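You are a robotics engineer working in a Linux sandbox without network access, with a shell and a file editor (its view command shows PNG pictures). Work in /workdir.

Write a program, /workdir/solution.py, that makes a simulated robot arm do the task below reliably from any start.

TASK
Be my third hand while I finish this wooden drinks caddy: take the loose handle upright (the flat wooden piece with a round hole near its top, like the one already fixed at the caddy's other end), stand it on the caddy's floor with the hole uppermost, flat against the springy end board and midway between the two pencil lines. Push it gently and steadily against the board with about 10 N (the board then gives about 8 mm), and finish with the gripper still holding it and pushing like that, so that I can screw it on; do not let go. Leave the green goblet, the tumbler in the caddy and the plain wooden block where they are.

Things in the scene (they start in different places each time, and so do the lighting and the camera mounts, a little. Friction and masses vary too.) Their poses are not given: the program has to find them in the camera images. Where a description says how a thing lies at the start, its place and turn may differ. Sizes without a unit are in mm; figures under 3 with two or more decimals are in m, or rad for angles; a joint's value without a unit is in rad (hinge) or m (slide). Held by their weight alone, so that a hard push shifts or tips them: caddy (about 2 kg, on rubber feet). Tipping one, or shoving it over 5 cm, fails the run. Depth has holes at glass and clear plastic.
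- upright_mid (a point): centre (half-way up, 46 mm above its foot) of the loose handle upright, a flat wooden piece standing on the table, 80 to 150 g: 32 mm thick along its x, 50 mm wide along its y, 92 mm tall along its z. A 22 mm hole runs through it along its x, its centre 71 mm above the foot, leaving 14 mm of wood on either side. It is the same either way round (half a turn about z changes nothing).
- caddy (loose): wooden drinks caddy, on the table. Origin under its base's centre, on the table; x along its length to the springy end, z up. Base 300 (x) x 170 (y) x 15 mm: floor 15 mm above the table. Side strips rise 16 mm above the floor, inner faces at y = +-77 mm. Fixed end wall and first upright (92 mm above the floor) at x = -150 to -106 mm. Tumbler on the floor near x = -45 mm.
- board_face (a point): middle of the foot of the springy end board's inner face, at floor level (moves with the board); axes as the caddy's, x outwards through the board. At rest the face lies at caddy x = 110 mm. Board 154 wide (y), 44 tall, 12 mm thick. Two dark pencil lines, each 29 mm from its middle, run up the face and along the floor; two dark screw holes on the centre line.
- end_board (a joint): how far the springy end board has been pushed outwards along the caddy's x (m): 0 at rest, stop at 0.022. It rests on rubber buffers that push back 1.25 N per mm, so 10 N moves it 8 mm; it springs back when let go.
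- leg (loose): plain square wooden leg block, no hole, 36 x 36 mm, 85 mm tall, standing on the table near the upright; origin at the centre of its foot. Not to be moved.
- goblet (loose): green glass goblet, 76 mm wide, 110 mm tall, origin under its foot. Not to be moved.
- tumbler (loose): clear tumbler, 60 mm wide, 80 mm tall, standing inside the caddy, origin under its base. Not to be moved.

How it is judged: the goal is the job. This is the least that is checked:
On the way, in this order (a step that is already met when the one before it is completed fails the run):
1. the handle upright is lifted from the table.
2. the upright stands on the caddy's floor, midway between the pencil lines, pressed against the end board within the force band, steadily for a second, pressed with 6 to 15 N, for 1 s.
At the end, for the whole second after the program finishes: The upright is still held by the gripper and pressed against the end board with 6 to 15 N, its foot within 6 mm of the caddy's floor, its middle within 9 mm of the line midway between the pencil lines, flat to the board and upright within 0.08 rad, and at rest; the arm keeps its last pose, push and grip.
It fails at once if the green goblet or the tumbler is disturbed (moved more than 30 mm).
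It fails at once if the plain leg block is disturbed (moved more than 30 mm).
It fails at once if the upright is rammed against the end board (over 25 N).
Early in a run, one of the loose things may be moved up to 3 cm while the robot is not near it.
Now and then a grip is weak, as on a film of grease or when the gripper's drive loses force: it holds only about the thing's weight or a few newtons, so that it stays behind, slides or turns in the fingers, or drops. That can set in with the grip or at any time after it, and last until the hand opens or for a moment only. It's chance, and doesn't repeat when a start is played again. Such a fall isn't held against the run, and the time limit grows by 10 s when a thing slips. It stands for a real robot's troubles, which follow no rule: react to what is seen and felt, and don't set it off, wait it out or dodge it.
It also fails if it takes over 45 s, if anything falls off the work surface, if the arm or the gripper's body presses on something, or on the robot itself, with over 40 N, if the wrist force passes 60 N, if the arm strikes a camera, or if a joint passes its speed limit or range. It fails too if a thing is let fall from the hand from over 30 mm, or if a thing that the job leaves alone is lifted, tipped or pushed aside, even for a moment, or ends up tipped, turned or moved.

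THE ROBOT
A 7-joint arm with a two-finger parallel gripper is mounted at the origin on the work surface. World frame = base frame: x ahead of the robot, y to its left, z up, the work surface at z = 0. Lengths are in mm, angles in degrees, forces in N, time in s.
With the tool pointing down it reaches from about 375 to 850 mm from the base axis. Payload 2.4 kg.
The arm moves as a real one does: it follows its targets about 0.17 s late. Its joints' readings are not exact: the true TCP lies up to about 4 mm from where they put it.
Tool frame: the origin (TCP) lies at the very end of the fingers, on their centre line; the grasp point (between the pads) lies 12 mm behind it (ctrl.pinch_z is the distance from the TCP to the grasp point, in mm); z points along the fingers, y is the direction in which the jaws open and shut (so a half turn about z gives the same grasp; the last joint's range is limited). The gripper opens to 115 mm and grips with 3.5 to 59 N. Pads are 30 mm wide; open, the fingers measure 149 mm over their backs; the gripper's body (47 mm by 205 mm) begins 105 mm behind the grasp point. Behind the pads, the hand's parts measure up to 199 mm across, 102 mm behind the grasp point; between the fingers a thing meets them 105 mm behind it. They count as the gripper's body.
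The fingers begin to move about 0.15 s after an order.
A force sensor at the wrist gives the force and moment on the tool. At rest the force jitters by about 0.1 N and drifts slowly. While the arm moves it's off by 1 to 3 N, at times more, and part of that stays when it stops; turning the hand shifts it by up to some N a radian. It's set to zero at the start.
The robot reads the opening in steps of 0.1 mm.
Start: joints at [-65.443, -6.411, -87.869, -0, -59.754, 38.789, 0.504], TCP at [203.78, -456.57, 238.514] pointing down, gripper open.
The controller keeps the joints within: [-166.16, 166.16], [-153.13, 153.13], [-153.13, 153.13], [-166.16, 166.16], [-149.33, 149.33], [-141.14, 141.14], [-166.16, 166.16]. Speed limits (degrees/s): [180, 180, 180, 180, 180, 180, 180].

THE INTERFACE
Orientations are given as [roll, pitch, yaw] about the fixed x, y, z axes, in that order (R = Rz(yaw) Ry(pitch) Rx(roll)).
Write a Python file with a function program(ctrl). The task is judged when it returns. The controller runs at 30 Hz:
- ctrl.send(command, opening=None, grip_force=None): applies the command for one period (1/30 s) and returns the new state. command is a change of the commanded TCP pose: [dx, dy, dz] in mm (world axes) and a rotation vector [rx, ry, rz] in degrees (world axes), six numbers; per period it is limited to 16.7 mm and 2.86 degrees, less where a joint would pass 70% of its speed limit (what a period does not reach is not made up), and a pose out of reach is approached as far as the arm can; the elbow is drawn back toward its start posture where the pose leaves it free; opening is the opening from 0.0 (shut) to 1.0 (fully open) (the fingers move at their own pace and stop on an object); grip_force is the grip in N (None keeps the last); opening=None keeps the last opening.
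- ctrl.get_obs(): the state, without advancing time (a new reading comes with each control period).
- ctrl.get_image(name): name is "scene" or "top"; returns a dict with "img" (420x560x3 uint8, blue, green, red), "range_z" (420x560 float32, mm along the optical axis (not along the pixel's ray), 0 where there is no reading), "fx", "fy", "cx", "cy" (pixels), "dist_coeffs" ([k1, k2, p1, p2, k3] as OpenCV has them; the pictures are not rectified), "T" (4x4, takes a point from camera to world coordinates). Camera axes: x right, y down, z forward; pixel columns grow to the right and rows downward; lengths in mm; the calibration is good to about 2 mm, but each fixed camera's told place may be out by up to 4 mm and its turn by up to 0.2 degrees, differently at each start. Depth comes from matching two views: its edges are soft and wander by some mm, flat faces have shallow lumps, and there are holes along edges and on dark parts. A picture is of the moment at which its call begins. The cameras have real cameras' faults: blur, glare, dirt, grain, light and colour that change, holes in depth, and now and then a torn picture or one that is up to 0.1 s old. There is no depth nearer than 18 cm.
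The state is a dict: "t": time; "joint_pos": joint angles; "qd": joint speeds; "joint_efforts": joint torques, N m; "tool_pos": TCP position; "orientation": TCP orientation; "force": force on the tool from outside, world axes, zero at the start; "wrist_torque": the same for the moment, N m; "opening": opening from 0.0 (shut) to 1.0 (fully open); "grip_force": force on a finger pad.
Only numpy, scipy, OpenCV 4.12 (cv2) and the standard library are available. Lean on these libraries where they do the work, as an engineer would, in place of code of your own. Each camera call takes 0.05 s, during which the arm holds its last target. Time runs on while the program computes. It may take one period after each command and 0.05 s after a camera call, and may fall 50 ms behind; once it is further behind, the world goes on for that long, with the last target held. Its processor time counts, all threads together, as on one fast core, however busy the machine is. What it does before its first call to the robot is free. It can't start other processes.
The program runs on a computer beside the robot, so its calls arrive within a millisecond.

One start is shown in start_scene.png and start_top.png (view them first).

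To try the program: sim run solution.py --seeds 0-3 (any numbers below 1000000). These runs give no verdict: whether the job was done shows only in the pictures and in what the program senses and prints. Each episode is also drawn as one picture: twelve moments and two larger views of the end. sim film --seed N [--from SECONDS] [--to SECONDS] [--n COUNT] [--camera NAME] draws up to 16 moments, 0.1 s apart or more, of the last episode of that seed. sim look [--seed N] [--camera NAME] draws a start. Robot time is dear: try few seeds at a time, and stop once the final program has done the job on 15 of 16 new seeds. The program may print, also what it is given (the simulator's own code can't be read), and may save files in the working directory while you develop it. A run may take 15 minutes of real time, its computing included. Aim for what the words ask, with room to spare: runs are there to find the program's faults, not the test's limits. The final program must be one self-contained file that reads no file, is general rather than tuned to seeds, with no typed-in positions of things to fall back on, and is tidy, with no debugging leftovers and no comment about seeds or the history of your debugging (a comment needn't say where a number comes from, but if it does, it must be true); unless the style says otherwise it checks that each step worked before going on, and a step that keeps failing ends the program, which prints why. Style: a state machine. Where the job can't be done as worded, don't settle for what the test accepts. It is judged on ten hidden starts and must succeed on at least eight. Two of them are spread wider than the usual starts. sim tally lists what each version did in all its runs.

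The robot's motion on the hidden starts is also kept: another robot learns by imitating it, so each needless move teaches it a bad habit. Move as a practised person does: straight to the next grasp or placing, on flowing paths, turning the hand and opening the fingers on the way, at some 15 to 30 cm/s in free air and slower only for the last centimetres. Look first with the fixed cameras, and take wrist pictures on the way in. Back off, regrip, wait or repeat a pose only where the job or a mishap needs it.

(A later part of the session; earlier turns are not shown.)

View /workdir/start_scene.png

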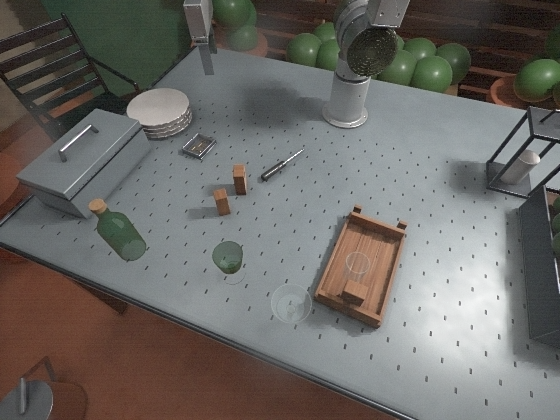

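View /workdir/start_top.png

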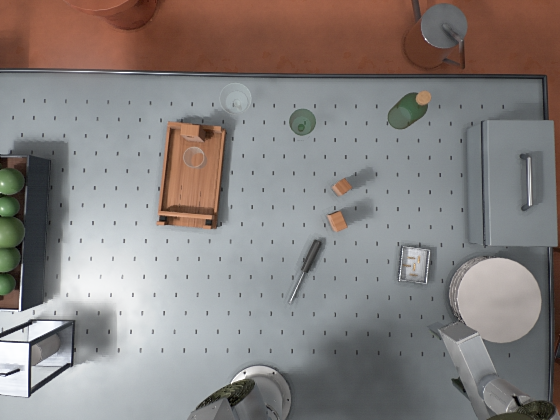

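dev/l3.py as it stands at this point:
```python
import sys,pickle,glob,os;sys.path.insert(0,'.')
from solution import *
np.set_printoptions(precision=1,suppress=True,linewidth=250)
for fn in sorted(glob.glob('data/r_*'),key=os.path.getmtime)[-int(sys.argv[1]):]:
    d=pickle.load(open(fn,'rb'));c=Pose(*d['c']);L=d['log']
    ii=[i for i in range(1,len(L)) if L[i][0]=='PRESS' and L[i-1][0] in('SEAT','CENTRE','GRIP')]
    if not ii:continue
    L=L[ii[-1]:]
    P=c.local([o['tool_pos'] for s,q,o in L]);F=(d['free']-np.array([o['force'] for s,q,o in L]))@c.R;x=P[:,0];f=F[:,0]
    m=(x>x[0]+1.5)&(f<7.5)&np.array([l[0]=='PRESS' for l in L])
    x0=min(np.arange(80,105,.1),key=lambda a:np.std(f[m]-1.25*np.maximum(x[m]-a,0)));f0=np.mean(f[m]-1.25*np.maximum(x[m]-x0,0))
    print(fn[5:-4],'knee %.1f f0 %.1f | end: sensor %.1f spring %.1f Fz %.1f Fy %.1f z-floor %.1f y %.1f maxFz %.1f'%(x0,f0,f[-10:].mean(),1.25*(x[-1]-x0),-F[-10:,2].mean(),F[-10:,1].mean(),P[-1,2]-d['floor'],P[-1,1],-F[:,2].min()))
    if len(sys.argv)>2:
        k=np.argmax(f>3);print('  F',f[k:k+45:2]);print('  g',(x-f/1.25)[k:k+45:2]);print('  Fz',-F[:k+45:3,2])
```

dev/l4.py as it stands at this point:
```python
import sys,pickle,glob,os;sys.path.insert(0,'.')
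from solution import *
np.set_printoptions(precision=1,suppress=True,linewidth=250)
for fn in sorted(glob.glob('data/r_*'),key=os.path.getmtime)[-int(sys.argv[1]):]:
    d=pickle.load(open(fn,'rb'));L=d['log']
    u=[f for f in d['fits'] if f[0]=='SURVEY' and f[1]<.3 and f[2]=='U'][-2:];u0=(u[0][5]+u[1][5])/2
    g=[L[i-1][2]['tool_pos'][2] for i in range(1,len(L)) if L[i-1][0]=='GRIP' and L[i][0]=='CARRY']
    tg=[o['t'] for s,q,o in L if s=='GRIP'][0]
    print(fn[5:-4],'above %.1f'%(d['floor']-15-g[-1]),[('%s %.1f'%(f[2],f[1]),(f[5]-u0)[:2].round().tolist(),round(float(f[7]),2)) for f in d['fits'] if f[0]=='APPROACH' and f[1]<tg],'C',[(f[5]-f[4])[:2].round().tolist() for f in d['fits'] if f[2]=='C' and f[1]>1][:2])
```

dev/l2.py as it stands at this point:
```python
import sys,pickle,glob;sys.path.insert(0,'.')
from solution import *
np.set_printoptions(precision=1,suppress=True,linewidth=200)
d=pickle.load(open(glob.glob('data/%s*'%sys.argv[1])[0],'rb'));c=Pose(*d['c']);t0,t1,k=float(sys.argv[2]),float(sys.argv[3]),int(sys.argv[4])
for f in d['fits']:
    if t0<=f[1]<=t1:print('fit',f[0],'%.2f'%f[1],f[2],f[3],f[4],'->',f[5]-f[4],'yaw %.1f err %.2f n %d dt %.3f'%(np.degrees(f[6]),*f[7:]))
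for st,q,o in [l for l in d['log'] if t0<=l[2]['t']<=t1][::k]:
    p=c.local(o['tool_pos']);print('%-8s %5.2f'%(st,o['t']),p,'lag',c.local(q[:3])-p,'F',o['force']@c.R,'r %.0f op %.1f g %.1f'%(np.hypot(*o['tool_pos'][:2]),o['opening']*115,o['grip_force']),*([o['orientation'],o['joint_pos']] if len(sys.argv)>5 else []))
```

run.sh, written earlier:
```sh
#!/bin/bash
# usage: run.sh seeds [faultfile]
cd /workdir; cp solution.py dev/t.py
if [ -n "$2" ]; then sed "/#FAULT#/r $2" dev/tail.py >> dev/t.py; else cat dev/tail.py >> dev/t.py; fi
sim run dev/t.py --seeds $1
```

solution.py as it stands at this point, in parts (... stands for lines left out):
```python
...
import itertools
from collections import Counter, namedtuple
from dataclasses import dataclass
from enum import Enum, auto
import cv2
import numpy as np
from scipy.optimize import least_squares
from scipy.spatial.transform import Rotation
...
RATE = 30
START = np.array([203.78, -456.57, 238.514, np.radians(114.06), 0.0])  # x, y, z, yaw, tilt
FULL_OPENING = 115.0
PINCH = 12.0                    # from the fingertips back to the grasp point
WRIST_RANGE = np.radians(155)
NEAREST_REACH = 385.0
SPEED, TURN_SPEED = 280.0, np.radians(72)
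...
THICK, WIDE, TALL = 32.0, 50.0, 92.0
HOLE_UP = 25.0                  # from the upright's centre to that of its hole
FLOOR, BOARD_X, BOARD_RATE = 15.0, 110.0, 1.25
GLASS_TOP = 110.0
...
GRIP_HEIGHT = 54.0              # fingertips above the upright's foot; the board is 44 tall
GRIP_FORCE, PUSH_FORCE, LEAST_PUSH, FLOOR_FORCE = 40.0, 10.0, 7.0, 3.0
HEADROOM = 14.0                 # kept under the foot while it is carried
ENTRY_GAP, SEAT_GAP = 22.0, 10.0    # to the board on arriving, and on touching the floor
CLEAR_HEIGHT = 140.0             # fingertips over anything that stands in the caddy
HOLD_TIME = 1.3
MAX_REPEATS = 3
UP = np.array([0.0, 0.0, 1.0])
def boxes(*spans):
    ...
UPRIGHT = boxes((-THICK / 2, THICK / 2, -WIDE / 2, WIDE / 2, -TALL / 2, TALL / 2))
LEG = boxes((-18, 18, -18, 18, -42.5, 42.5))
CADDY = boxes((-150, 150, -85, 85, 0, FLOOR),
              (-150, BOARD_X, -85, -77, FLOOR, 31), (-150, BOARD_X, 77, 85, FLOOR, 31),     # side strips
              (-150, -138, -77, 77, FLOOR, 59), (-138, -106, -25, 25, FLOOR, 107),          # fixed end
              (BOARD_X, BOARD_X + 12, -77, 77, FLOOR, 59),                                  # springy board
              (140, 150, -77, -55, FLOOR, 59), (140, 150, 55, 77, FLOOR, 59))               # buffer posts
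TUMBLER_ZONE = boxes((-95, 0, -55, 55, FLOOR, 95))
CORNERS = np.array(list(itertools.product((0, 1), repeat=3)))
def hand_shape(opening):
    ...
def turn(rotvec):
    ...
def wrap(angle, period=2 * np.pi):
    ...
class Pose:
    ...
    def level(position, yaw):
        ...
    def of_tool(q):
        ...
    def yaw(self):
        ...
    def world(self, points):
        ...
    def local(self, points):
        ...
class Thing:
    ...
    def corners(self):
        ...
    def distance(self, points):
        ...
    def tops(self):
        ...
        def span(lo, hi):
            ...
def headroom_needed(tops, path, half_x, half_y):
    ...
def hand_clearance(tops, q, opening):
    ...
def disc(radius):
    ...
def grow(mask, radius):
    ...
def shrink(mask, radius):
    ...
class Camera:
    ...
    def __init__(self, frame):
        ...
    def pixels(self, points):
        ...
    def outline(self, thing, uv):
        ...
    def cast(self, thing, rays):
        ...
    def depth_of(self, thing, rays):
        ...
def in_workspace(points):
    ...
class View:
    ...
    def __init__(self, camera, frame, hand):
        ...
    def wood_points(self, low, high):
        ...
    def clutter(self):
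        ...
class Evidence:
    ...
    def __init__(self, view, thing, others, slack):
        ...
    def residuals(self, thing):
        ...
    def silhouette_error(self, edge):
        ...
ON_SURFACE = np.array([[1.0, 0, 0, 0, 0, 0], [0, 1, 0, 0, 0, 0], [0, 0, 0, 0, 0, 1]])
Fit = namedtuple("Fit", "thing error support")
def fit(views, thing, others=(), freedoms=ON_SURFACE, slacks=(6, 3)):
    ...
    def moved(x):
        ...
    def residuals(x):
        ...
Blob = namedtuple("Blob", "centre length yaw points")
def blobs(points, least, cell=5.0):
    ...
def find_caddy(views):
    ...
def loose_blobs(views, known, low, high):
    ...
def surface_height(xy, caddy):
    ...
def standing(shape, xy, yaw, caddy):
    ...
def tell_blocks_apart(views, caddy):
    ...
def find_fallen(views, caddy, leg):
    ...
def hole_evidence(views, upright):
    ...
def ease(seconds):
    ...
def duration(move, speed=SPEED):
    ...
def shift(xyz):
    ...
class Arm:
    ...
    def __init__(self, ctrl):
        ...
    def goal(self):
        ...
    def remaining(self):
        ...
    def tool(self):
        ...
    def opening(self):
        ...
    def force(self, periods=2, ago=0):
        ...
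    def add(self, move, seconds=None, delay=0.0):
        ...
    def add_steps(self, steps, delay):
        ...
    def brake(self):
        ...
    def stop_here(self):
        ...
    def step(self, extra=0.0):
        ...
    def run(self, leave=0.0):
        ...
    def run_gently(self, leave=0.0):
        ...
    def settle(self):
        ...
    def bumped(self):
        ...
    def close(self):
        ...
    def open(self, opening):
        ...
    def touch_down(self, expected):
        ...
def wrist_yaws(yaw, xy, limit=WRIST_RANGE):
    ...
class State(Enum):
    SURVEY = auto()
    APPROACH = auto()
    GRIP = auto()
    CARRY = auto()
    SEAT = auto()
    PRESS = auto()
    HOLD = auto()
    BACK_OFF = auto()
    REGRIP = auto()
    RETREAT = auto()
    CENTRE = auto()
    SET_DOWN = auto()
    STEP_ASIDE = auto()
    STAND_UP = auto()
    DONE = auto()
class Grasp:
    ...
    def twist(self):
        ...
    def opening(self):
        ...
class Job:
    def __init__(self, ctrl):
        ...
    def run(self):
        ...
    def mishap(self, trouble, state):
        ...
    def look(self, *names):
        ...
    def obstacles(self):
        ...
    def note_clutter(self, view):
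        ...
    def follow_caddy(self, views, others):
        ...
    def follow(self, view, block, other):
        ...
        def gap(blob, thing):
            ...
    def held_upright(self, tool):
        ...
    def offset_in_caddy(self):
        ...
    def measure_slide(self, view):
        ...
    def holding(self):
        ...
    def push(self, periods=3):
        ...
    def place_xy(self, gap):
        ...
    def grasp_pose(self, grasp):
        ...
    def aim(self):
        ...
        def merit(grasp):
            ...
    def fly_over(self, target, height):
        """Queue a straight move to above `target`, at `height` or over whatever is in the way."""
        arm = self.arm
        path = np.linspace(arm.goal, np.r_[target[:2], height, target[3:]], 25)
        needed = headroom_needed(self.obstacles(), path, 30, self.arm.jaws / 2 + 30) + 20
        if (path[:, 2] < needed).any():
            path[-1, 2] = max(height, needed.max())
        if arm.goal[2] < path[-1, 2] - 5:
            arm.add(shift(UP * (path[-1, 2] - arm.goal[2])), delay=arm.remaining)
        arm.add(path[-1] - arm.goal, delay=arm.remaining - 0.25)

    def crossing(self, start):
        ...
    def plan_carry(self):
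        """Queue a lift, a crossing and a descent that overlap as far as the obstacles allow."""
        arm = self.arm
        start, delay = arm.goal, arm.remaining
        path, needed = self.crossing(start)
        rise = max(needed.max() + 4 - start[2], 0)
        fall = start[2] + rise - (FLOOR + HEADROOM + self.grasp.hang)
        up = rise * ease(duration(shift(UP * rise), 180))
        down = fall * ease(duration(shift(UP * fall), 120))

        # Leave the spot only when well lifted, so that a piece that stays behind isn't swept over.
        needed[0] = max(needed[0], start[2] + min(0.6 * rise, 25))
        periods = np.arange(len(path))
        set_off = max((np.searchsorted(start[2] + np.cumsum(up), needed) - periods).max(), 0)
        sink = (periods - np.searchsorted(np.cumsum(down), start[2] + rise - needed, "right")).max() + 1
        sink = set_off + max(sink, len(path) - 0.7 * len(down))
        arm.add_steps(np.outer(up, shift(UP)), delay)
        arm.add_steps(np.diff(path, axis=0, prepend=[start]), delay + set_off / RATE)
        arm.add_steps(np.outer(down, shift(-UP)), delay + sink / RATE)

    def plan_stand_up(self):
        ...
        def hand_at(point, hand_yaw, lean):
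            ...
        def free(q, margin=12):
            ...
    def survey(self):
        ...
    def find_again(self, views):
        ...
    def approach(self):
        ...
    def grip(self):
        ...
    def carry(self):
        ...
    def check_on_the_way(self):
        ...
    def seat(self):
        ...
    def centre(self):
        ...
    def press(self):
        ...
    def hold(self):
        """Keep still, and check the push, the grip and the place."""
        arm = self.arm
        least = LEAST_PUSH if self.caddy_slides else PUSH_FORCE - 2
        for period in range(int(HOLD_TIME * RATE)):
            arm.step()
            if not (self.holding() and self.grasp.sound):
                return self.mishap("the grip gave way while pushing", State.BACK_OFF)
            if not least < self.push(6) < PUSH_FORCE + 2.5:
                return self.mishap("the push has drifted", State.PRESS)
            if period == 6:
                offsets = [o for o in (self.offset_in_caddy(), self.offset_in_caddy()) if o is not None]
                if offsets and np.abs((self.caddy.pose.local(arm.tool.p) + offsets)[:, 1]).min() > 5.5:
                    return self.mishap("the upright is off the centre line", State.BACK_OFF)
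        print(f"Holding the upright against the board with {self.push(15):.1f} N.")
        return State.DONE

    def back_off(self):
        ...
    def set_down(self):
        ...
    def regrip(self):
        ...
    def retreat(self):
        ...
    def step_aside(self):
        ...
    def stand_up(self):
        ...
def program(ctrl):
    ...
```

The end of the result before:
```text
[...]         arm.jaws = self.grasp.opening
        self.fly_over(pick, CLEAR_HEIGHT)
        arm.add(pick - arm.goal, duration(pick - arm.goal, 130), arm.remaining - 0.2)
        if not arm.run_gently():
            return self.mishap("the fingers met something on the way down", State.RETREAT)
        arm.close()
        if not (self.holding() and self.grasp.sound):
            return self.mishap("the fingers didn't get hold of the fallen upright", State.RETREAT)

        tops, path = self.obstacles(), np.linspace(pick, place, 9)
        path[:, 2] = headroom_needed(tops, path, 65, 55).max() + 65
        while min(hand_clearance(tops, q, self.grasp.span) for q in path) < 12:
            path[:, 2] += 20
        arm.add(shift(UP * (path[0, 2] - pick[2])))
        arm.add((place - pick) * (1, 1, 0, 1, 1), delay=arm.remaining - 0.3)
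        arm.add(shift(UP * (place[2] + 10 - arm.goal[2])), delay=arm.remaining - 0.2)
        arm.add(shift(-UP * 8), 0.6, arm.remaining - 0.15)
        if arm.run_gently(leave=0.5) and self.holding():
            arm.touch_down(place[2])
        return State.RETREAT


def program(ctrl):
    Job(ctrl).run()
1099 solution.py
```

```bash
cd /workdir; dev/run.sh 1-2 dev/f_mix.py | grep -v drawn; dev/run.sh 126,128-131,116,100,113 | grep -v drawn; python3 dev/l3.py 10; python3 dev/l4.py 8
```

```text
seed 1: ran (17.87 s, 0.1 s of it while the program computed)
  peaks (forces smoothed over 0.04 s; joint_speed as a share of its limit): {'wrist_N': 13.98, 'joint_speed': 0.51}
  printed:
    fault 0
    8.2 s: the grip gave way while pushing; going to BACK_OFF.
    10.3 s: the grip gave way while pushing; going to BACK_OFF.
    Holding the upright against the board with 9.6 N.
    SURVEY@0.0 APPROACH@0.1 GRIP@2.6 CARRY@3.1 slide=-0.7 SEAT@6.1 side=[0.6 2.4] PRESS@7.2 BACK_OFF@8.2 REGRIP@8.9 GRIP@9.3 CENTRE@9.8 side=[-1.   2.7] PRESS@10.3 BACK_OFF@10.3 REGRIP@11.1 GRIP@11.8 CENTRE@12.2 side=[1.1 1.8] PRESS@12.7 HOLD@14.7 side=[ 0.5 -0.5] side=[ 1.  -0.7]
    r_557_163_2445 Grasp(span=32.0, room=13, hang=np.float64(55.28664895299734), sound=True)
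seed 2: ran (15.83 s, 0.22 s of it while the program computed)
  peaks (forces smoothed over 0.04 s; joint_speed as a share of its limit): {'wrist_N': 9.94, 'joint_speed': 0.36}
  printed:
    fault 2
    6.1 s: the grip is slipping; going to SET_DOWN.
    6.4 s: the upright has left the fingers; going to RETREAT.
    Holding the upright against the board with 9.8 N.
    SURVEY@0.0 APPROACH@0.1 GRIP@3.3 CARRY@3.7 slide=-0.8 SET_DOWN@6.1 RETREAT@6.4 SURVEY@7.9 APPROACH@8.0 GRIP@9.1 CARRY@9.5 SEAT@10.2 side=[1.  1.2] PRESS@11.2 HOLD@12.6 side=[ 0.7 -1.3] side=[ 1.7 -1.8]
    r_588_97_2442 Grasp(span=32.0, room=13, hang=np.float64(54.4155100339471), sound=True)
2 run
seed 126: ran (12.19 s, 0.09 s of it while the program computed)
  peaks (forces smoothed over 0.04 s; joint_speed as a share of its limit): {'wrist_N': 9.75, 'joint_speed': 0.23}
  printed:
    Holding the upright against the board with 9.7 N.
    SURVEY@0.0 APPROACH@0.1 GRIP@3.1 CARRY@3.5 slide=-3.7 SEAT@6.2 side=[-2.4  1.2] PRESS@7.3 HOLD@9.0 side=[-4.   1.7] side=[-4.3  0.9]
    r_591_190_2461 Grasp(span=32.0, room=13, hang=np.float64(54.421847464616306), sound=True)
seed 128: ran (12.14 s, 0.07 s of it while the program computed)
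  peaks (forces smoothed over 0.04 s; joint_speed as a share of its limit): {'wrist_N': 10.14, 'joint_speed': 0.38}
  printed:
    6.4 s: the grip has slipped; going to REGRIP.
    Holding the upright against the board with 9.7 N.
    SURVEY@0.0 APPROACH@0.1 GRIP@3.0 CARRY@3.4 slide=-2.2 SEAT@5.4 side=[-1.  -1.5] REGRIP@6.4 GRIP@6.8 CENTRE@7.2 side=[-0.  -1.2] PRESS@7.2 HOLD@8.9 side=[-0.  -0.6] side=[ 0.2 -0.1]
    r_675_22_2463 Grasp(span=32.0, room=13, hang=np.float64(54.60159408351757), sound=True)
seed 129: ran (11.98 s, 0.08 s of it while the program computed)
  peaks (forces smoothed over 0.04 s; joint_speed as a share of its limit): {'wrist_N': 9.93, 'joint_speed': 0.4}
  printed:
    Holding the upright against the board with 10.0 N.
    SURVEY@0.0 APPROACH@0.1 GRIP@2.8 CARRY@3.2 slide=-3.3 SEAT@5.8 side=[0.9 0.5] PRESS@6.9 HOLD@8.8 side=[ 0.  -1.4] side=[-1.6 -0.2]
    r_541_158_2461 Grasp(span=32.0, room=13, hang=np.float64(54.43846821420056), sound=True)
seed 130: ran (12.12 s, 0.09 s of it while the program computed)
  peaks (forces smoothed over 0.04 s; joint_speed as a share of its limit): {'wrist_N': 9.92, 'joint_speed': 0.39}
  printed:
    Holding the upright against the board with 10.0 N.
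    SURVEY@0.0 APPROACH@0.1 GRIP@3.4 CARRY@3.9 slide=-0.7 SEAT@6.1 side=[ 0.1 -0.3] PRESS@7.3 HOLD@8.9 side=[-0.2  0.9] side=[-0.1  1.4]
    r_568_0_2461 Grasp(span=32.0, room=13, hang=np.float64(54.66441988311865), sound=True)
seed 131: ran (12.52 s, 0.09 s of it while the program computed)
  peaks (forces smoothed over 0.04 s; joint_speed as a share of its limit): {'wrist_N': 10.66, 'joint_speed': 0.18}
  printed:
    Holding the upright against the board with 10.0 N.
    SURVEY@0.0 APPROACH@0.1 GRIP@3.1 CARRY@3.6 slide=-1.8 SEAT@6.4 side=[1.2 2.4] PRESS@7.7 HOLD@9.3 side=[ 1.1 -1.9] side=[ 1.7 -1.4]
    r_577_53_2476 Grasp(span=32.0, room=13, hang=np.float64(54.602636982547644), sound=True)
seed 116: ran (11.68 s, 0.08 s of it while the program computed)
  peaks (forces smoothed over 0.04 s; joint_speed as a share of its limit): {'wrist_N': 9.74, 'joint_speed': 0.53}
  printed:
    Holding the upright against the board with 9.7 N.
    SURVEY@0.0 APPROACH@0.1 GRIP@2.5 CARRY@3.0 slide=0.1 SEAT@5.7 side=[-0.6 -0.9] PRESS@6.7 HOLD@8.5 side=[-1.9 -0.3] side=[-0.8 -0.3]
    r_635_138_2475 Grasp(span=32.0, room=13, hang=np.float64(54.48648641882098), sound=True)
seed 100: ran (12.07 s, 0.1 s of it while the program computed)
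  peaks (forces smoothed over 0.04 s; joint_speed as a share of its limit): {'wrist_N': 10.68, 'joint_speed': 0.5}
  printed:
    Holding the upright against the board with 9.9 N.
    SURVEY@0.0 APPROACH@0.1 GRIP@3.4 CARRY@3.8 slide=-4.9 SEAT@6.2 side=[ 0.2 -2.3] PRESS@7.4 HOLD@8.9 side=[ 1.2 -1.9] side=[-0.2 -1. ]
    r_544_34_2477 Grasp(span=32.0, room=13, hang=np.float64(54.51621044005725), sound=True)
seed 113: ran (11.36 s, 0.09 s of it while the program computed)
  peaks (forces smoothed over 0.04 s; joint_speed as a share of its limit): {'wrist_N': 10.08, 'joint_speed': 0.47}
  printed:
    Holding the upright against the board with 9.7 N.
    SURVEY@0.0 APPROACH@0.1 GRIP@2.9 CARRY@3.3 slide=3.0 SEAT@5.2 side=[-0.1 -1.6] PRESS@6.3 HOLD@8.2 side=[-1.3  0.9] side=[-1.7  0.9]
    r_546_25_2478 Grasp(span=32.0, room=13, hang=np.float64(54.462246196058764), sound=True)
8 run
r_588_97_2442 knee 93.1 f0 0.8 | end: sensor 9.8 spring 9.0 Fz 2.8 Fy -2.3 z-floor 0.1 y -2.3 maxFz 4.7
r_557_163_2445 knee 93.2 f0 0.2 | end: sensor 9.6 spring 9.8 Fz 1.0 Fy -1.2 z-floor -1.2 y -2.0 maxFz 14.6
r_568_0_2461 knee 91.3 f0 0.8 | end: sensor 10.0 spring 9.3 Fz 2.6 Fy -1.8 z-floor 0.2 y 0.4 maxFz 4.0
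r_541_158_2461 knee 92.0 f0 0.7 | end: sensor 10.0 spring 10.2 Fz 2.2 Fy 1.7 z-floor 0.2 y -1.1 maxFz 4.7
r_591_190_2461 knee 97.3 f0 1.1 | end: sensor 9.9 spring 8.4 Fz 2.1 Fy 1.8 z-floor 0.2 y -1.1 maxFz 4.9
r_675_22_2463 knee 90.5 f0 1.7 | end: sensor 9.8 spring 8.4 Fz 2.1 Fy -1.3 z-floor 0.2 y 0.9 maxFz 5.5
r_635_138_2475 knee 94.2 f0 1.0 | end: sensor 9.7 spring 8.8 Fz 3.1 Fy 1.1 z-floor 0.2 y 1.3 maxFz 4.3
r_577_53_2476 knee 92.2 f0 0.3 | end: sensor 10.0 spring 9.8 Fz 3.7 Fy -2.6 z-floor 0.2 y -4.4 maxFz 5.3
r_544_34_2477 knee 90.3 f0 0.1 | end: sensor 9.9 spring 10.3 Fz 4.4 Fy -2.2 z-floor 0.2 y -0.2 maxFz 5.3
r_546_25_2478 knee 90.5 f0 0.4 | end: sensor 9.7 spring 9.7 Fz 2.9 Fy 1.0 z-floor 0.3 y 1.9 maxFz 5.3
r_568_0_2461 above -0.2 [('L 0.9', [-72.0, 6.0], 0.67), ('U 0.9', [12.0, -26.0], 0.59), ('L 2.4', [-73.0, 5.0], 0.6), ('U 2.4', [13.0, -25.0], 0.58)] C [[-3.0, -1.0], [0.0, -0.0]]
r_541_158_2461 above -0.0 [('L 1.0', [101.0, 67.0], 0.53), ('U 1.0', [1.0, 0.0], 0.5), ('L 1.8', [101.0, 66.0], 0.57), ('U 1.8', [0.0, -1.0], 0.53)] C [[0.0, -2.0], [-0.0, 0.0]]
r_591_190_2461 above 0.2 [('L 1.1', [-75.0, -41.0], 0.56), ('U 1.1', [1.0, 1.0], 0.53), ('L 1.9', [-76.0, -44.0], 1.09), ('U 1.9', [-7.0, 17.0], 0.51)] C [[-0.0, 0.0], [0.0, 0.0]]
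r_675_22_2463 above 0.2 [('L 1.1', [70.0, -55.0], 0.59), ('U 1.1', [-1.0, 1.0], 0.47), ('L 1.9', [70.0, -56.0], 0.59), ('U 1.9', [0.0, 1.0], 0.5)] C [[-2.0, -1.0], [-1.0, 0.0]]
r_635_138_2475 above 0.7 [('L 0.7', [279.0, 68.0], 0.55), ('U 0.7', [-1.0, -1.0], 0.5), ('L 1.5', [279.0, 68.0], 0.54), ('U 1.5', [0.0, -0.0], 0.51)] C [[1.0, -1.0], [-0.0, -0.0]]
r_577_53_2476 above -0.5 [('L 1.3', [-161.0, 144.0], 0.54), ('U 1.3', [-0.0, -0.0], 0.48), ('L 2.1', [-159.0, 144.0], 0.52), ('U 2.1', [0.0, -0.0], 0.5)] C [[-1.0, 0.0], [-0.0, -0.0]]
r_544_34_2477 above -0.3 [('L 1.6', [-135.0, -167.0], 0.55), ('U 1.6', [-0.0, 0.0], 0.56), ('L 2.4', [-135.0, -166.0], 0.61), ('U 2.4', [-0.0, -0.0], 0.57)] C [[-2.0, 1.0], [-1.0, 0.0]]
r_546_25_2478 above 0.3 [('L 1.1', [165.0, -144.0], 0.58), ('U 1.1', [-0.0, -0.0], 0.57), ('L 1.9', [165.0, -144.0], 0.6), ('U 1.9', [-1.0, -0.0], 0.58)] C [[-5.0, -1.0], [-0.0, -0.0]]
```

```bash
cd /workdir; python3 dev/l2.py r_557_163_2445 9.2 13.5 4 | grep -v fit; python3 dev/l2.py r_675_22 5.4 6.5 4| grep -v fit; cat > dev/end.py <<'E'
import sys,pickle,glob,os;sys.path.insert(0,'.')
from solution import *
T=[]
for fn in sorted(glob.glob('data/r_*'),key=os.path.getmtime)[-8:]:
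    d=pickle.load(open(fn,'rb'));st,n,o,f=d['frames'][-2];cam=Camera(f);u,v=cam.pixels(o['tool_pos'])[0].astype(int)
    T.append(cv2.resize(f['img'][v-25:v+40,u-35:u+35],None,fx=6,fy=6,interpolation=cv2.INTER_CUBIC))
cv2.imwrite('pics/fr.png',np.vstack([np.hstack(T[:4]),np.hstack(T[4:])]))
E
python3 dev/end.py
```

View /workdir/pics/fr.png

```text
REGRIP    9.22 [85.   0.4 69.7] lag [-1.   0.2  0.7] F [-0.3 -0.2 -0.1] r 496 op 37.5 g 0.0
REGRIP    9.35 [84.3  0.5 70.2] lag [-0.3  0.2  0.2] F [-0.1 -0.4 -0.4] r 497 op 53.0 g 0.0
GRIP      9.53 [84.1  0.5 70.4] lag [-0.1  0.1  0. ] F [ 0.  -0.5 -0.5] r 497 op 56.5 g 0.0
GRIP      9.67 [84.   0.6 70.4] lag [ 0.   0.1 -0. ] F [-0.3 -0.5 -0.4] r 497 op 42.6 g 0.0
CENTRE    9.85 [84.2  0.5 70.4] lag [-0.2  0.1 -0.1] F [ 0.3 -0.6 -0.3] r 497 op 31.7 g 40.0
CENTRE    9.98 [84.3  0.5 70.3] lag [-0.  -0.5  0. ] F [ 0.2 -0.8  0.7] r 497 op 31.8 g 22.5
CENTRE   10.12 [84.3  0.5 70.3] lag [ 0.5 -2.1  0. ] F [ 0.3 -0.5  0.1] r 497 op 31.8 g 16.6
CENTRE   10.25 [84.2  0.5 70.3] lag [ 0.9 -3.   0. ] F [ 0.2 -0.4  0.2] r 497 op 31.8 g 16.6
BACK_OFF 10.38 [84.  -0.3 70.3] lag [ 1.2 -2.3 -0.1] F [-0.2  0.2  0. ] r 497 op 31.8 g 16.6
BACK_OFF 10.52 [84.3 -1.4 70.3] lag [ 0.9 -1.  -0. ] F [-0.4  0.1 -0.1] r 497 op 31.8 g 16.6
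BACK_OFF 10.65 [84.7 -1.9 70.3] lag [0.2 0.4 0.3] F [-0.5 -0.3 -0.9] r 496 op 31.8 g 16.6
BACK_OFF 10.78 [84.8 -1.9 70.3] lag [-0.4  1.4  0.7] F [-0.6 -0.5 -1.5] r 496 op 31.8 g 16.6
BACK_OFF 10.92 [84.8 -1.9 70.3] lag [-0.6  2.   1. ] F [-0.6 -0.2 -1.5] r 496 op 31.8 g 16.6
BACK_OFF 11.05 [84.8 -1.9 70.3] lag [-0.7  2.1  1.1] F [-0.6 -0.4 -1.4] r 496 op 31.8 g 16.6
REGRIP   11.23 [84.8 -1.3 70.4] lag [-0.7  1.5  1. ] F [-0.3 -0.1 -1.4] r 496 op 31.8 g 16.6
REGRIP   11.37 [83.7 -0.5 71.4] lag [ 0.4  0.7 -0. ] F [-0.8 -0.2 -0.1] r 497 op 41.3 g 0.0
REGRIP   11.50 [83.8 -0.1 71.7] lag [ 0.3  0.3 -0.3] F [-0.3 -0.1 -0.4] r 497 op 55.7 g 0.0
REGRIP   11.63 [83.7  0.1 71.9] lag [ 0.4  0.1 -1.9] F [-0.5 -0.2 -0.3] r 498 op 57.9 g 0.0
REGRIP   11.77 [83.7  0.1 71.8] lag [ 0.4  0.  -2.8] F [-0.4 -0.1 -0.3] r 498 op 58.0 g 0.0
GRIP     11.95 [84.3  0.1 70.7] lag [-0.2  0.1 -1.7] F [-0.2  0.1 -0.4] r 497 op 56.6 g 0.0
GRIP     12.08 [84.4  0.1 70.3] lag [-0.3  0.1 -1.3] F [-0.3  0.3 -0.6] r 497 op 42.6 g 0.0
CENTRE   12.27 [83.9  0.1 70.3] lag [ 0.2  0.  -1.3] F [ 0.3 -0.2  0.4] r 497 op 31.7 g 40.0
CENTRE   12.40 [83.6  0.2 70.2] lag [ 0.3 -0.4 -1.2] F [0.7 0.  3.3] r 498 op 31.7 g 40.0
CENTRE   12.53 [83.6  0.2 70.2] lag [-0.3 -1.4 -1.2] F [ 1.5 -0.3  6.4] r 498 op 31.7 g 40.0
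CENTRE   12.67 [83.5  0.2 70.2] lag [-0.7 -2.  -1.2] F [ 2.4 -0.7 11.6] r 498 op 31.7 g 40.0
PRESS    12.80 [83.5  0.2 70.2] lag [-0.2 -2.   0.3] F [ 2.6 -0.9 14.2] r 498 op 31.7 g 40.0
PRESS    12.93 [83.1  0.3 69.6] lag [ 2.6 -2.1  2.7] F [-0.8  0.1  4.6] r 498 op 31.7 g 40.0
PRESS    13.07 [84.7  0.  68.9] lag [ 4.3 -1.8  3.2] F [-0.9 -0.1 -1.5] r 497 op 31.7 g 40.0
PRESS    13.20 [88.7 -0.5 70.2] lag [ 3.6 -1.4  0.8] F [ 0.3 -0.3 -1. ] r 493 op 31.7 g 40.0
PRESS    13.33 [91.6 -0.8 70.5] lag [ 4.1 -1.  -0.6] F [-0.8 -0.4 -1.4] r 490 op 31.7 g 40.0
PRESS    13.47 [94.  -1.4 70. ] lag [ 5.  -0.5 -1.3] F [-1.6 -0.1 -0.8] r 487 op 31.7 g 40.0
SEAT      5.42 [68.4  0.6 95.4] lag [  2.   -0.9 -11.8] F [-0.5 -0.7 -1. ] r 608 op 31.7 g 40.0
SEAT      5.56 [71.1  0.6 86.7] lag [-0.2 -0.9 -3.8] F [-0.6 -0.3 -2.4] r 606 op 31.7 g 40.0
SEAT      5.74 [70.6  0.6 83.9] lag [ 2.2 -0.8 -3.1] F [-0.4  0.2 -1.1] r 606 op 31.7 g 40.0
SEAT      5.88 [72.6  0.5 80.4] lag [ 3.9 -0.2 -3.2] F [-0.7 -0.1 -1.2] r 604 op 31.7 g 40.0
SEAT      6.01 [77.3  1.  74.6] lag [ 3.1  0.  -1.2] F [-0.1 -0.3 -1.6] r 600 op 31.7 g 40.0
SEAT      6.14 [79.3  1.2 72.8] lag [ 3.4 -0.1 -2. ] F [-1.   0.  -1.3] r 597 op 31.7 g 40.0
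SEAT      6.28 [81.3  1.5 71.2] lag [ 2.2 -0.3 -1.7] F [-0.5  0.3 -1.6] r 595 op 31.7 g 40.0
SEAT      6.41 [82.3  1.3 69.9] lag [ 1.3 -0.2 -1.2] F [-0.5  0.3  0.3] r 595 op 31.7 g 40.0
```

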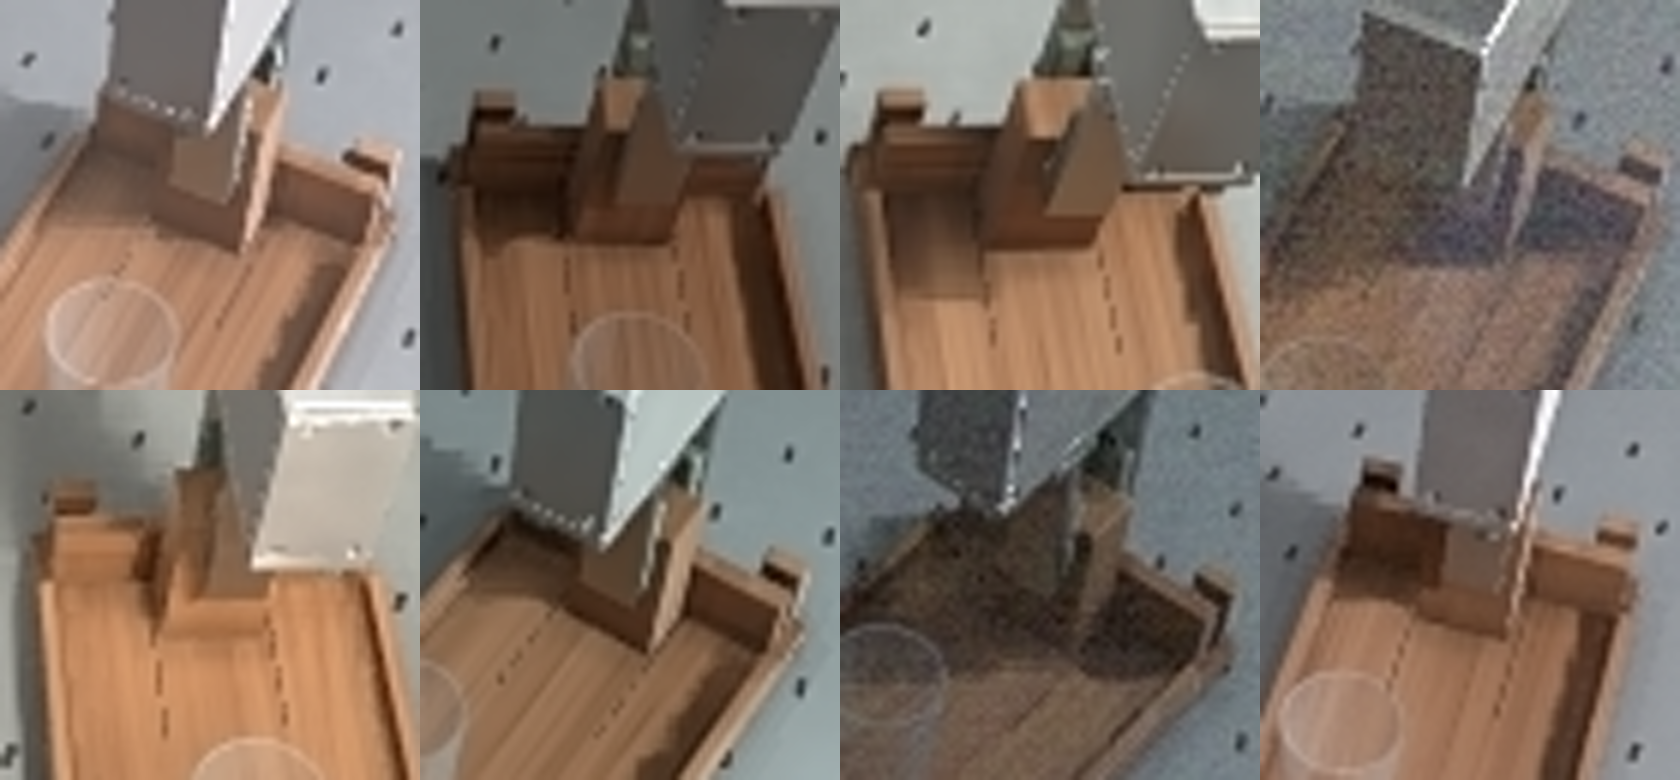

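```bash
cd /workdir; python3 - <<'E'
import pickle,glob
d=pickle.load(open(glob.glob('data/r_675_22*')[0],'rb'));print([(s,round(o['t'],2),round(o['grip_force'],1)) for s,q,o in d['log'] if 3.5<o['t']<6.5 and o['grip_force']<35])
exec(open('dev/ed.py').read())
rep('''        arm = self.arm
        offset = self.offset_in_caddy()
''','''        arm = self.arm
        arm.add(shift(UP * (self.floor_z + 0.3 - arm.goal[2])), 2 / RATE)
        arm.run()
        offset = self.offset_in_caddy()
''')
rep('''        least = LEAST_PUSH if self.caddy_slides else PUSH_FORCE - 2
''','''        least = LEAST_PUSH if self.caddy_slides else PUSH_FORCE - 2
        asides = []
''')
rep('''                if offsets and np.abs((self.caddy.pose.local(arm.tool.p) + offsets)[:, 1]).min() > 5.5:
''','''                asides = [abs((self.caddy.pose.local(arm.tool.p) + offset)[1]) for offset in offsets]
                if min(asides, default=0) > 5.5:
''')
rep('''        print(f"Holding the upright against the board with {self.push(15):.1f} N.")''','''        place = f"{np.mean(asides):.1f} mm from the centre line" if asides else "its place not confirmed by the camera"
        print(f"Holding the upright against the board with {self.push(15):.1f} N, {place}.")''')
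save()
E
awk 'length>120' solution.py; sim run solution.py --seeds 2000-2007
```

```text
[('SEAT', 6.44, 13.5), ('REGRIP', 6.47, 9.0)]
seed 2000: ran (11.21 s, 0.11 s of it while the program computed)
  peaks (forces smoothed over 0.04 s; joint_speed as a share of its limit): {'wrist_N': 10.35, 'joint_speed': 0.23}
  printed:
    Holding the upright against the board with 9.8 N, 0.7 mm from the centre line.
seed 2001: ran (11.52 s, 0.12 s of it while the program computed)
  peaks (forces smoothed over 0.04 s; joint_speed as a share of its limit): {'wrist_N': 10.44, 'joint_speed': 0.48}
  printed:
    Holding the upright against the board with 9.7 N, 1.3 mm from the centre line.
seed 2002: ran (11.33 s, 0.1 s of it while the program computed)
  peaks (forces smoothed over 0.04 s; joint_speed as a share of its limit): {'wrist_N': 9.93, 'joint_speed': 0.28}
  printed:
    8.6 s: the caddy begins to slide, so the push stays as it is; going to HOLD.
    Holding the upright against the board with 8.8 N, 1.3 mm from the centre line.
seed 2003: ran (11.8 s, 0.1 s of it while the program computed)
  peaks (forces smoothed over 0.04 s; joint_speed as a share of its limit): {'wrist_N': 9.92, 'joint_speed': 0.37}
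  printed:
    Holding the upright against the board with 9.6 N, 1.4 mm from the centre line.
seed 2004: ran (11.89 s, 0.09 s of it while the program computed)
  peaks (forces smoothed over 0.04 s; joint_speed as a share of its limit): {'wrist_N': 10.48, 'joint_speed': 0.43}
  printed:
    Holding the upright against the board with 10.0 N, 0.5 mm from the centre line.
seed 2005: ran (16.35 s, 0.1 s of it while the program computed)
  peaks (forces smoothed over 0.04 s; joint_speed as a share of its limit): {'wrist_N': 9.97, 'joint_speed': 0.33}
  printed:
    8.7 s: the caddy begins to slide, so the push stays as it is; going to HOLD.
    9.4 s: the grip gave way while pushing; going to BACK_OFF.
    Holding the upright against the board with 9.9 N, 1.0 mm from the centre line.
seed 2006: ran (11.25 s, 0.12 s of it while the program computed)
  peaks (forces smoothed over 0.04 s; joint_speed as a share of its limit): {'wrist_N': 10.13, 'joint_speed': 0.31}
  printed:
    Holding the upright against the board with 9.5 N, 1.5 mm from the centre line.
seed 2007: stopped at 2.68 s: the force at the wrist passed 60 N (2.68 s, 0.12 s of it while the program computed)
  peaks (forces smoothed over 0.04 s; joint_speed as a share of its limit): {'wrist_N': 60.14, 'joint_speed': 0.25}
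  printed:
    2.6 s: the fingers met something on the way down; going to RETREAT.
seed 2000 drawn, picture: /workdir/pics/film_84_2000.png
seed 2001 drawn, picture: /workdir/pics/film_84_2001.png
seed 2002 drawn, picture: /workdir/pics/film_84_2002.png
seed 2003 drawn, picture: /workdir/pics/film_84_2003.png
seed 2004 drawn, picture: /workdir/pics/film_84_2004.png
seed 2005 drawn, picture: /workdir/pics/film_84_2005.png
seed 2006 drawn, picture: /workdir/pics/film_84_2006.png
seed 2007 drawn, picture: /workdir/pics/film_84_2007.png
8 run
```

```bash
cd /workdir; sim film --seed 2007 --from 1.1 --to 2.7 --n 16; dev/run.sh 2007; f=$(ls -t data | head -1); echo $f; python3 dev/l2.py ${f%.pkl} 0 3 3
```

View /workdir/pics/film_84_2007.png

```text
picture: /workdir/pics/part_2_2007.png
seed 2007: stopped at 2.66 s: the force at the wrist passed 60 N (2.66 s, 0.1 s of it while the program computed)
  peaks (forces smoothed over 0.04 s; joint_speed as a share of its limit): {'wrist_N': 61.16, 'joint_speed': 0.27}
  printed:
    2.5 s: the fingers met something on the way down; going to RETREAT.
seed 2007 drawn, picture: /workdir/pics/film_85_2007.png
1 run
r_546_25_2478.pkl
fit SURVEY 0.05 C 2 [554.2  28.4   0. ] -> [-2.6 -1.4  0. ] yaw -174.4 err 0.81 n 2017 dt 0.022
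fit SURVEY 0.05 L 2 [ 432.  -155.5   42.5] -> [-4.5 -1.1  0. ] yaw 157.1 err 1.27 n 1703 dt 0.020
fit SURVEY 0.05 U 2 [ 432.  -155.5   46. ] -> [-2.2  0.   0. ] yaw -139.8 err 0.77 n 1999 dt 0.016
fit SURVEY 0.05 L 2 [ 592.4 -298.1   42.5] -> [ 1.5 -0.9  0. ] yaw 7.1 err 0.81 n 1868 dt 0.016
fit SURVEY 0.05 U 2 [ 592.4 -298.1   46. ] -> [-1.4 -1.   0. ] yaw 101.6 err 1.20 n 2150 dt 0.016
fit SURVEY 0.05 U 1 [ 429.9 -155.4   46. ] -> [ 1.6 -0.4  0. ] yaw -138.9 err 0.50 n 1066 dt 0.008
fit SURVEY 0.05 U 1 [ 429.9 -155.4   46. ] -> [-5.7 -1.9  0. ] yaw -137.7 err 0.52 n 1412 dt 0.004
fit APPROACH 1.07 L 1 [ 593.9 -298.9   42.5] -> [-1.5 -1.6  0. ] yaw 5.4 err 0.58 n 1072 dt 0.008
fit APPROACH 1.07 U 1 [ 427.9 -156.6   46. ] -> [-0.3 -0.1  0. ] yaw -138.8 err 0.57 n 1134 dt 0.008
fit APPROACH 1.89 L 1 [ 592.4 -300.6   42.5] -> [0.6 0.3 0. ] yaw 0.4 err 0.60 n 1070 dt 0.012
fit APPROACH 1.89 U 1 [ 427.6 -156.7   46. ] -> [-0.4 -0.   0. ] yaw -139.6 err 0.58 n 1126 dt 0.008
fit GRIP 2.94 L 1 [ 593.  -300.3   42.5] -> [-0.4  0.7  0. ] yaw 11.6 err 0.61 n 1074 dt 0.012
fit GRIP 2.94 C 1 [551.6  27.    0. ] -> [-4.8 -1.   0. ] yaw -174.3 err 0.69 n 967 dt 0.024
APPROACH  0.23 [389.8 440.3 229.4] lag [-1.4  6.3  9.2] F [ 0.4 -0.8 -0.5] r 494 op 115.0 g 0.0
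APPROACH  0.33 [389.7 440.8 230. ] lag [-2.6  4.4  7.9] F [ 0.2 -0.4  0.4] r 494 op 115.0 g 0.0
APPROACH  0.42 [389.8 440.4 229.4] lag [-7.9 -0.9  6. ] F [ 0.8 -0.4 -0.7] r 494 op 109.2 g 0.0
APPROACH  0.53 [385.8 440.1 231.6] lag [-14.6 -12.3  -1.2] F [0.9 0.2 0. ] r 495 op 97.5 g 0.0
APPROACH  0.62 [376.8 434.1 231.3] lag [-20.8 -23.   -8. ] F [ 0.7  1.3 -0.6] r 492 op 85.3 g 0.0
APPROACH  0.72 [363.9 419.6 226.1] lag [-25.3 -27.7 -11.1] F [ 0.3  0.1 -1.2] r 483 op 73.0 g 0.0
APPROACH  0.82 [347.8 402.3 219.1] lag [-26.8 -29.7 -12.3] F [ 0.1 -0.6 -0.3] r 474 op 61.4 g 0.0
APPROACH  0.93 [330.6 383.5 211.4] lag [-27.2 -30.2 -12.8] F [ 0.7 -0.3  0.3] r 464 op 58.4 g 0.0
APPROACH  1.02 [313.  364.4 203.3] lag [-27.3 -30.3 -13. ] F [-0.3  0.1  0.1] r 456 op 58.0 g 0.0
APPROACH  1.23 [288.3 335.8 191.1] lag [-20.2 -21.1  -9.1] F [ 2.3  0.9 -0.5] r 446 op 58.0 g 0.0
APPROACH  1.32 [275.6 324.2 186.2] lag [-25.  -28.7 -12.5] F [ 1.3 -0.8  0.1] r 444 op 58.0 g 0.0
APPROACH  1.43 [260.2 306.6 178.5] lag [-27.2 -30.5 -13.1] F [ 1.2 -0.1 -0.9] r 440 op 58.0 g 0.0
APPROACH  1.52 [243.8 287.1 170.4] lag [-28.4 -30.3 -13.2] F [ 0.8  1.2 -0.3] r 437 op 58.0 g 0.0
APPROACH  1.62 [227.4 267.1 162.1] lag [-29.5 -29.5 -13.1] F [ 1.1 -0.6 -1.1] r 434 op 58.0 g 0.0
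APPROACH  1.73 [209.3 248.5 155.9] lag [-29.  -30.2 -15.3] F [ 1.3 -0.2 -0.4] r 436 op 58.0 g 0.0
APPROACH  1.82 [191.3 229.6 148.4] lag [-28.  -30.  -15.7] F [ 0.5 -0.9 -0. ] r 439 op 58.0 g 0.0
APPROACH  1.98 [166.4 201.6 136.2] lag [-17.  -17.2 -10.1] F [-0.  -1.8 -0.8] r 444 op 58.0 g 0.0
APPROACH  2.08 [156.8 189.9 130.8] lag [-16.1 -15.2  -9.3] F [ 2.5  0.2 -0.5] r 446 op 58.0 g 0.0
APPROACH  2.17 [147.2 179.4 125.9] lag [-10.   -8.8  -9.5] F [ 0.5 -0.7  0.1] r 450 op 58.0 g 0.0
APPROACH  2.27 [140.5 173.3 120.9] lag [ -3.7  -3.3 -12.6] F [ 0.9 -1.3  0.9] r 453 op 58.0 g 0.0
APPROACH  2.38 [137.  171.3 114.2] lag [ -0.3  -1.3 -17.9] F [ 0.6 -1.1  0.6] r 455 op 58.0 g 0.0
APPROACH  2.48 [136.7 170.5 103.5] lag [  0.   -0.4 -21.2] F [ 0.8 -1.8 -0.2] r 455 op 58.0 g 0.0
APPROACH  2.58 [136.9 170.2  90.2] lag [ -0.1  -0.2 -20.8] F [ 0.1 -1.  -0. ] r 455 op 58.0 g 0.0
APPROACH  2.67 [137.5 170.1  76.5] lag [ -0.7  -0.  -16.5] F [ 0.7 -0.7 -0.6] r 454 op 58.0 g 0.0
APPROACH  2.77 [137.8 169.8  65.2] lag [ -1.    0.2 -10. ] F [ 0.2  0.2 -1.1] r 454 op 58.0 g 0.0
APPROACH  2.88 [137.7 169.7  58.1] lag [-0.9  0.3 -4.1] F [ 1.4 -0.4 -0.5] r 454 op 58.0 g 0.0
```

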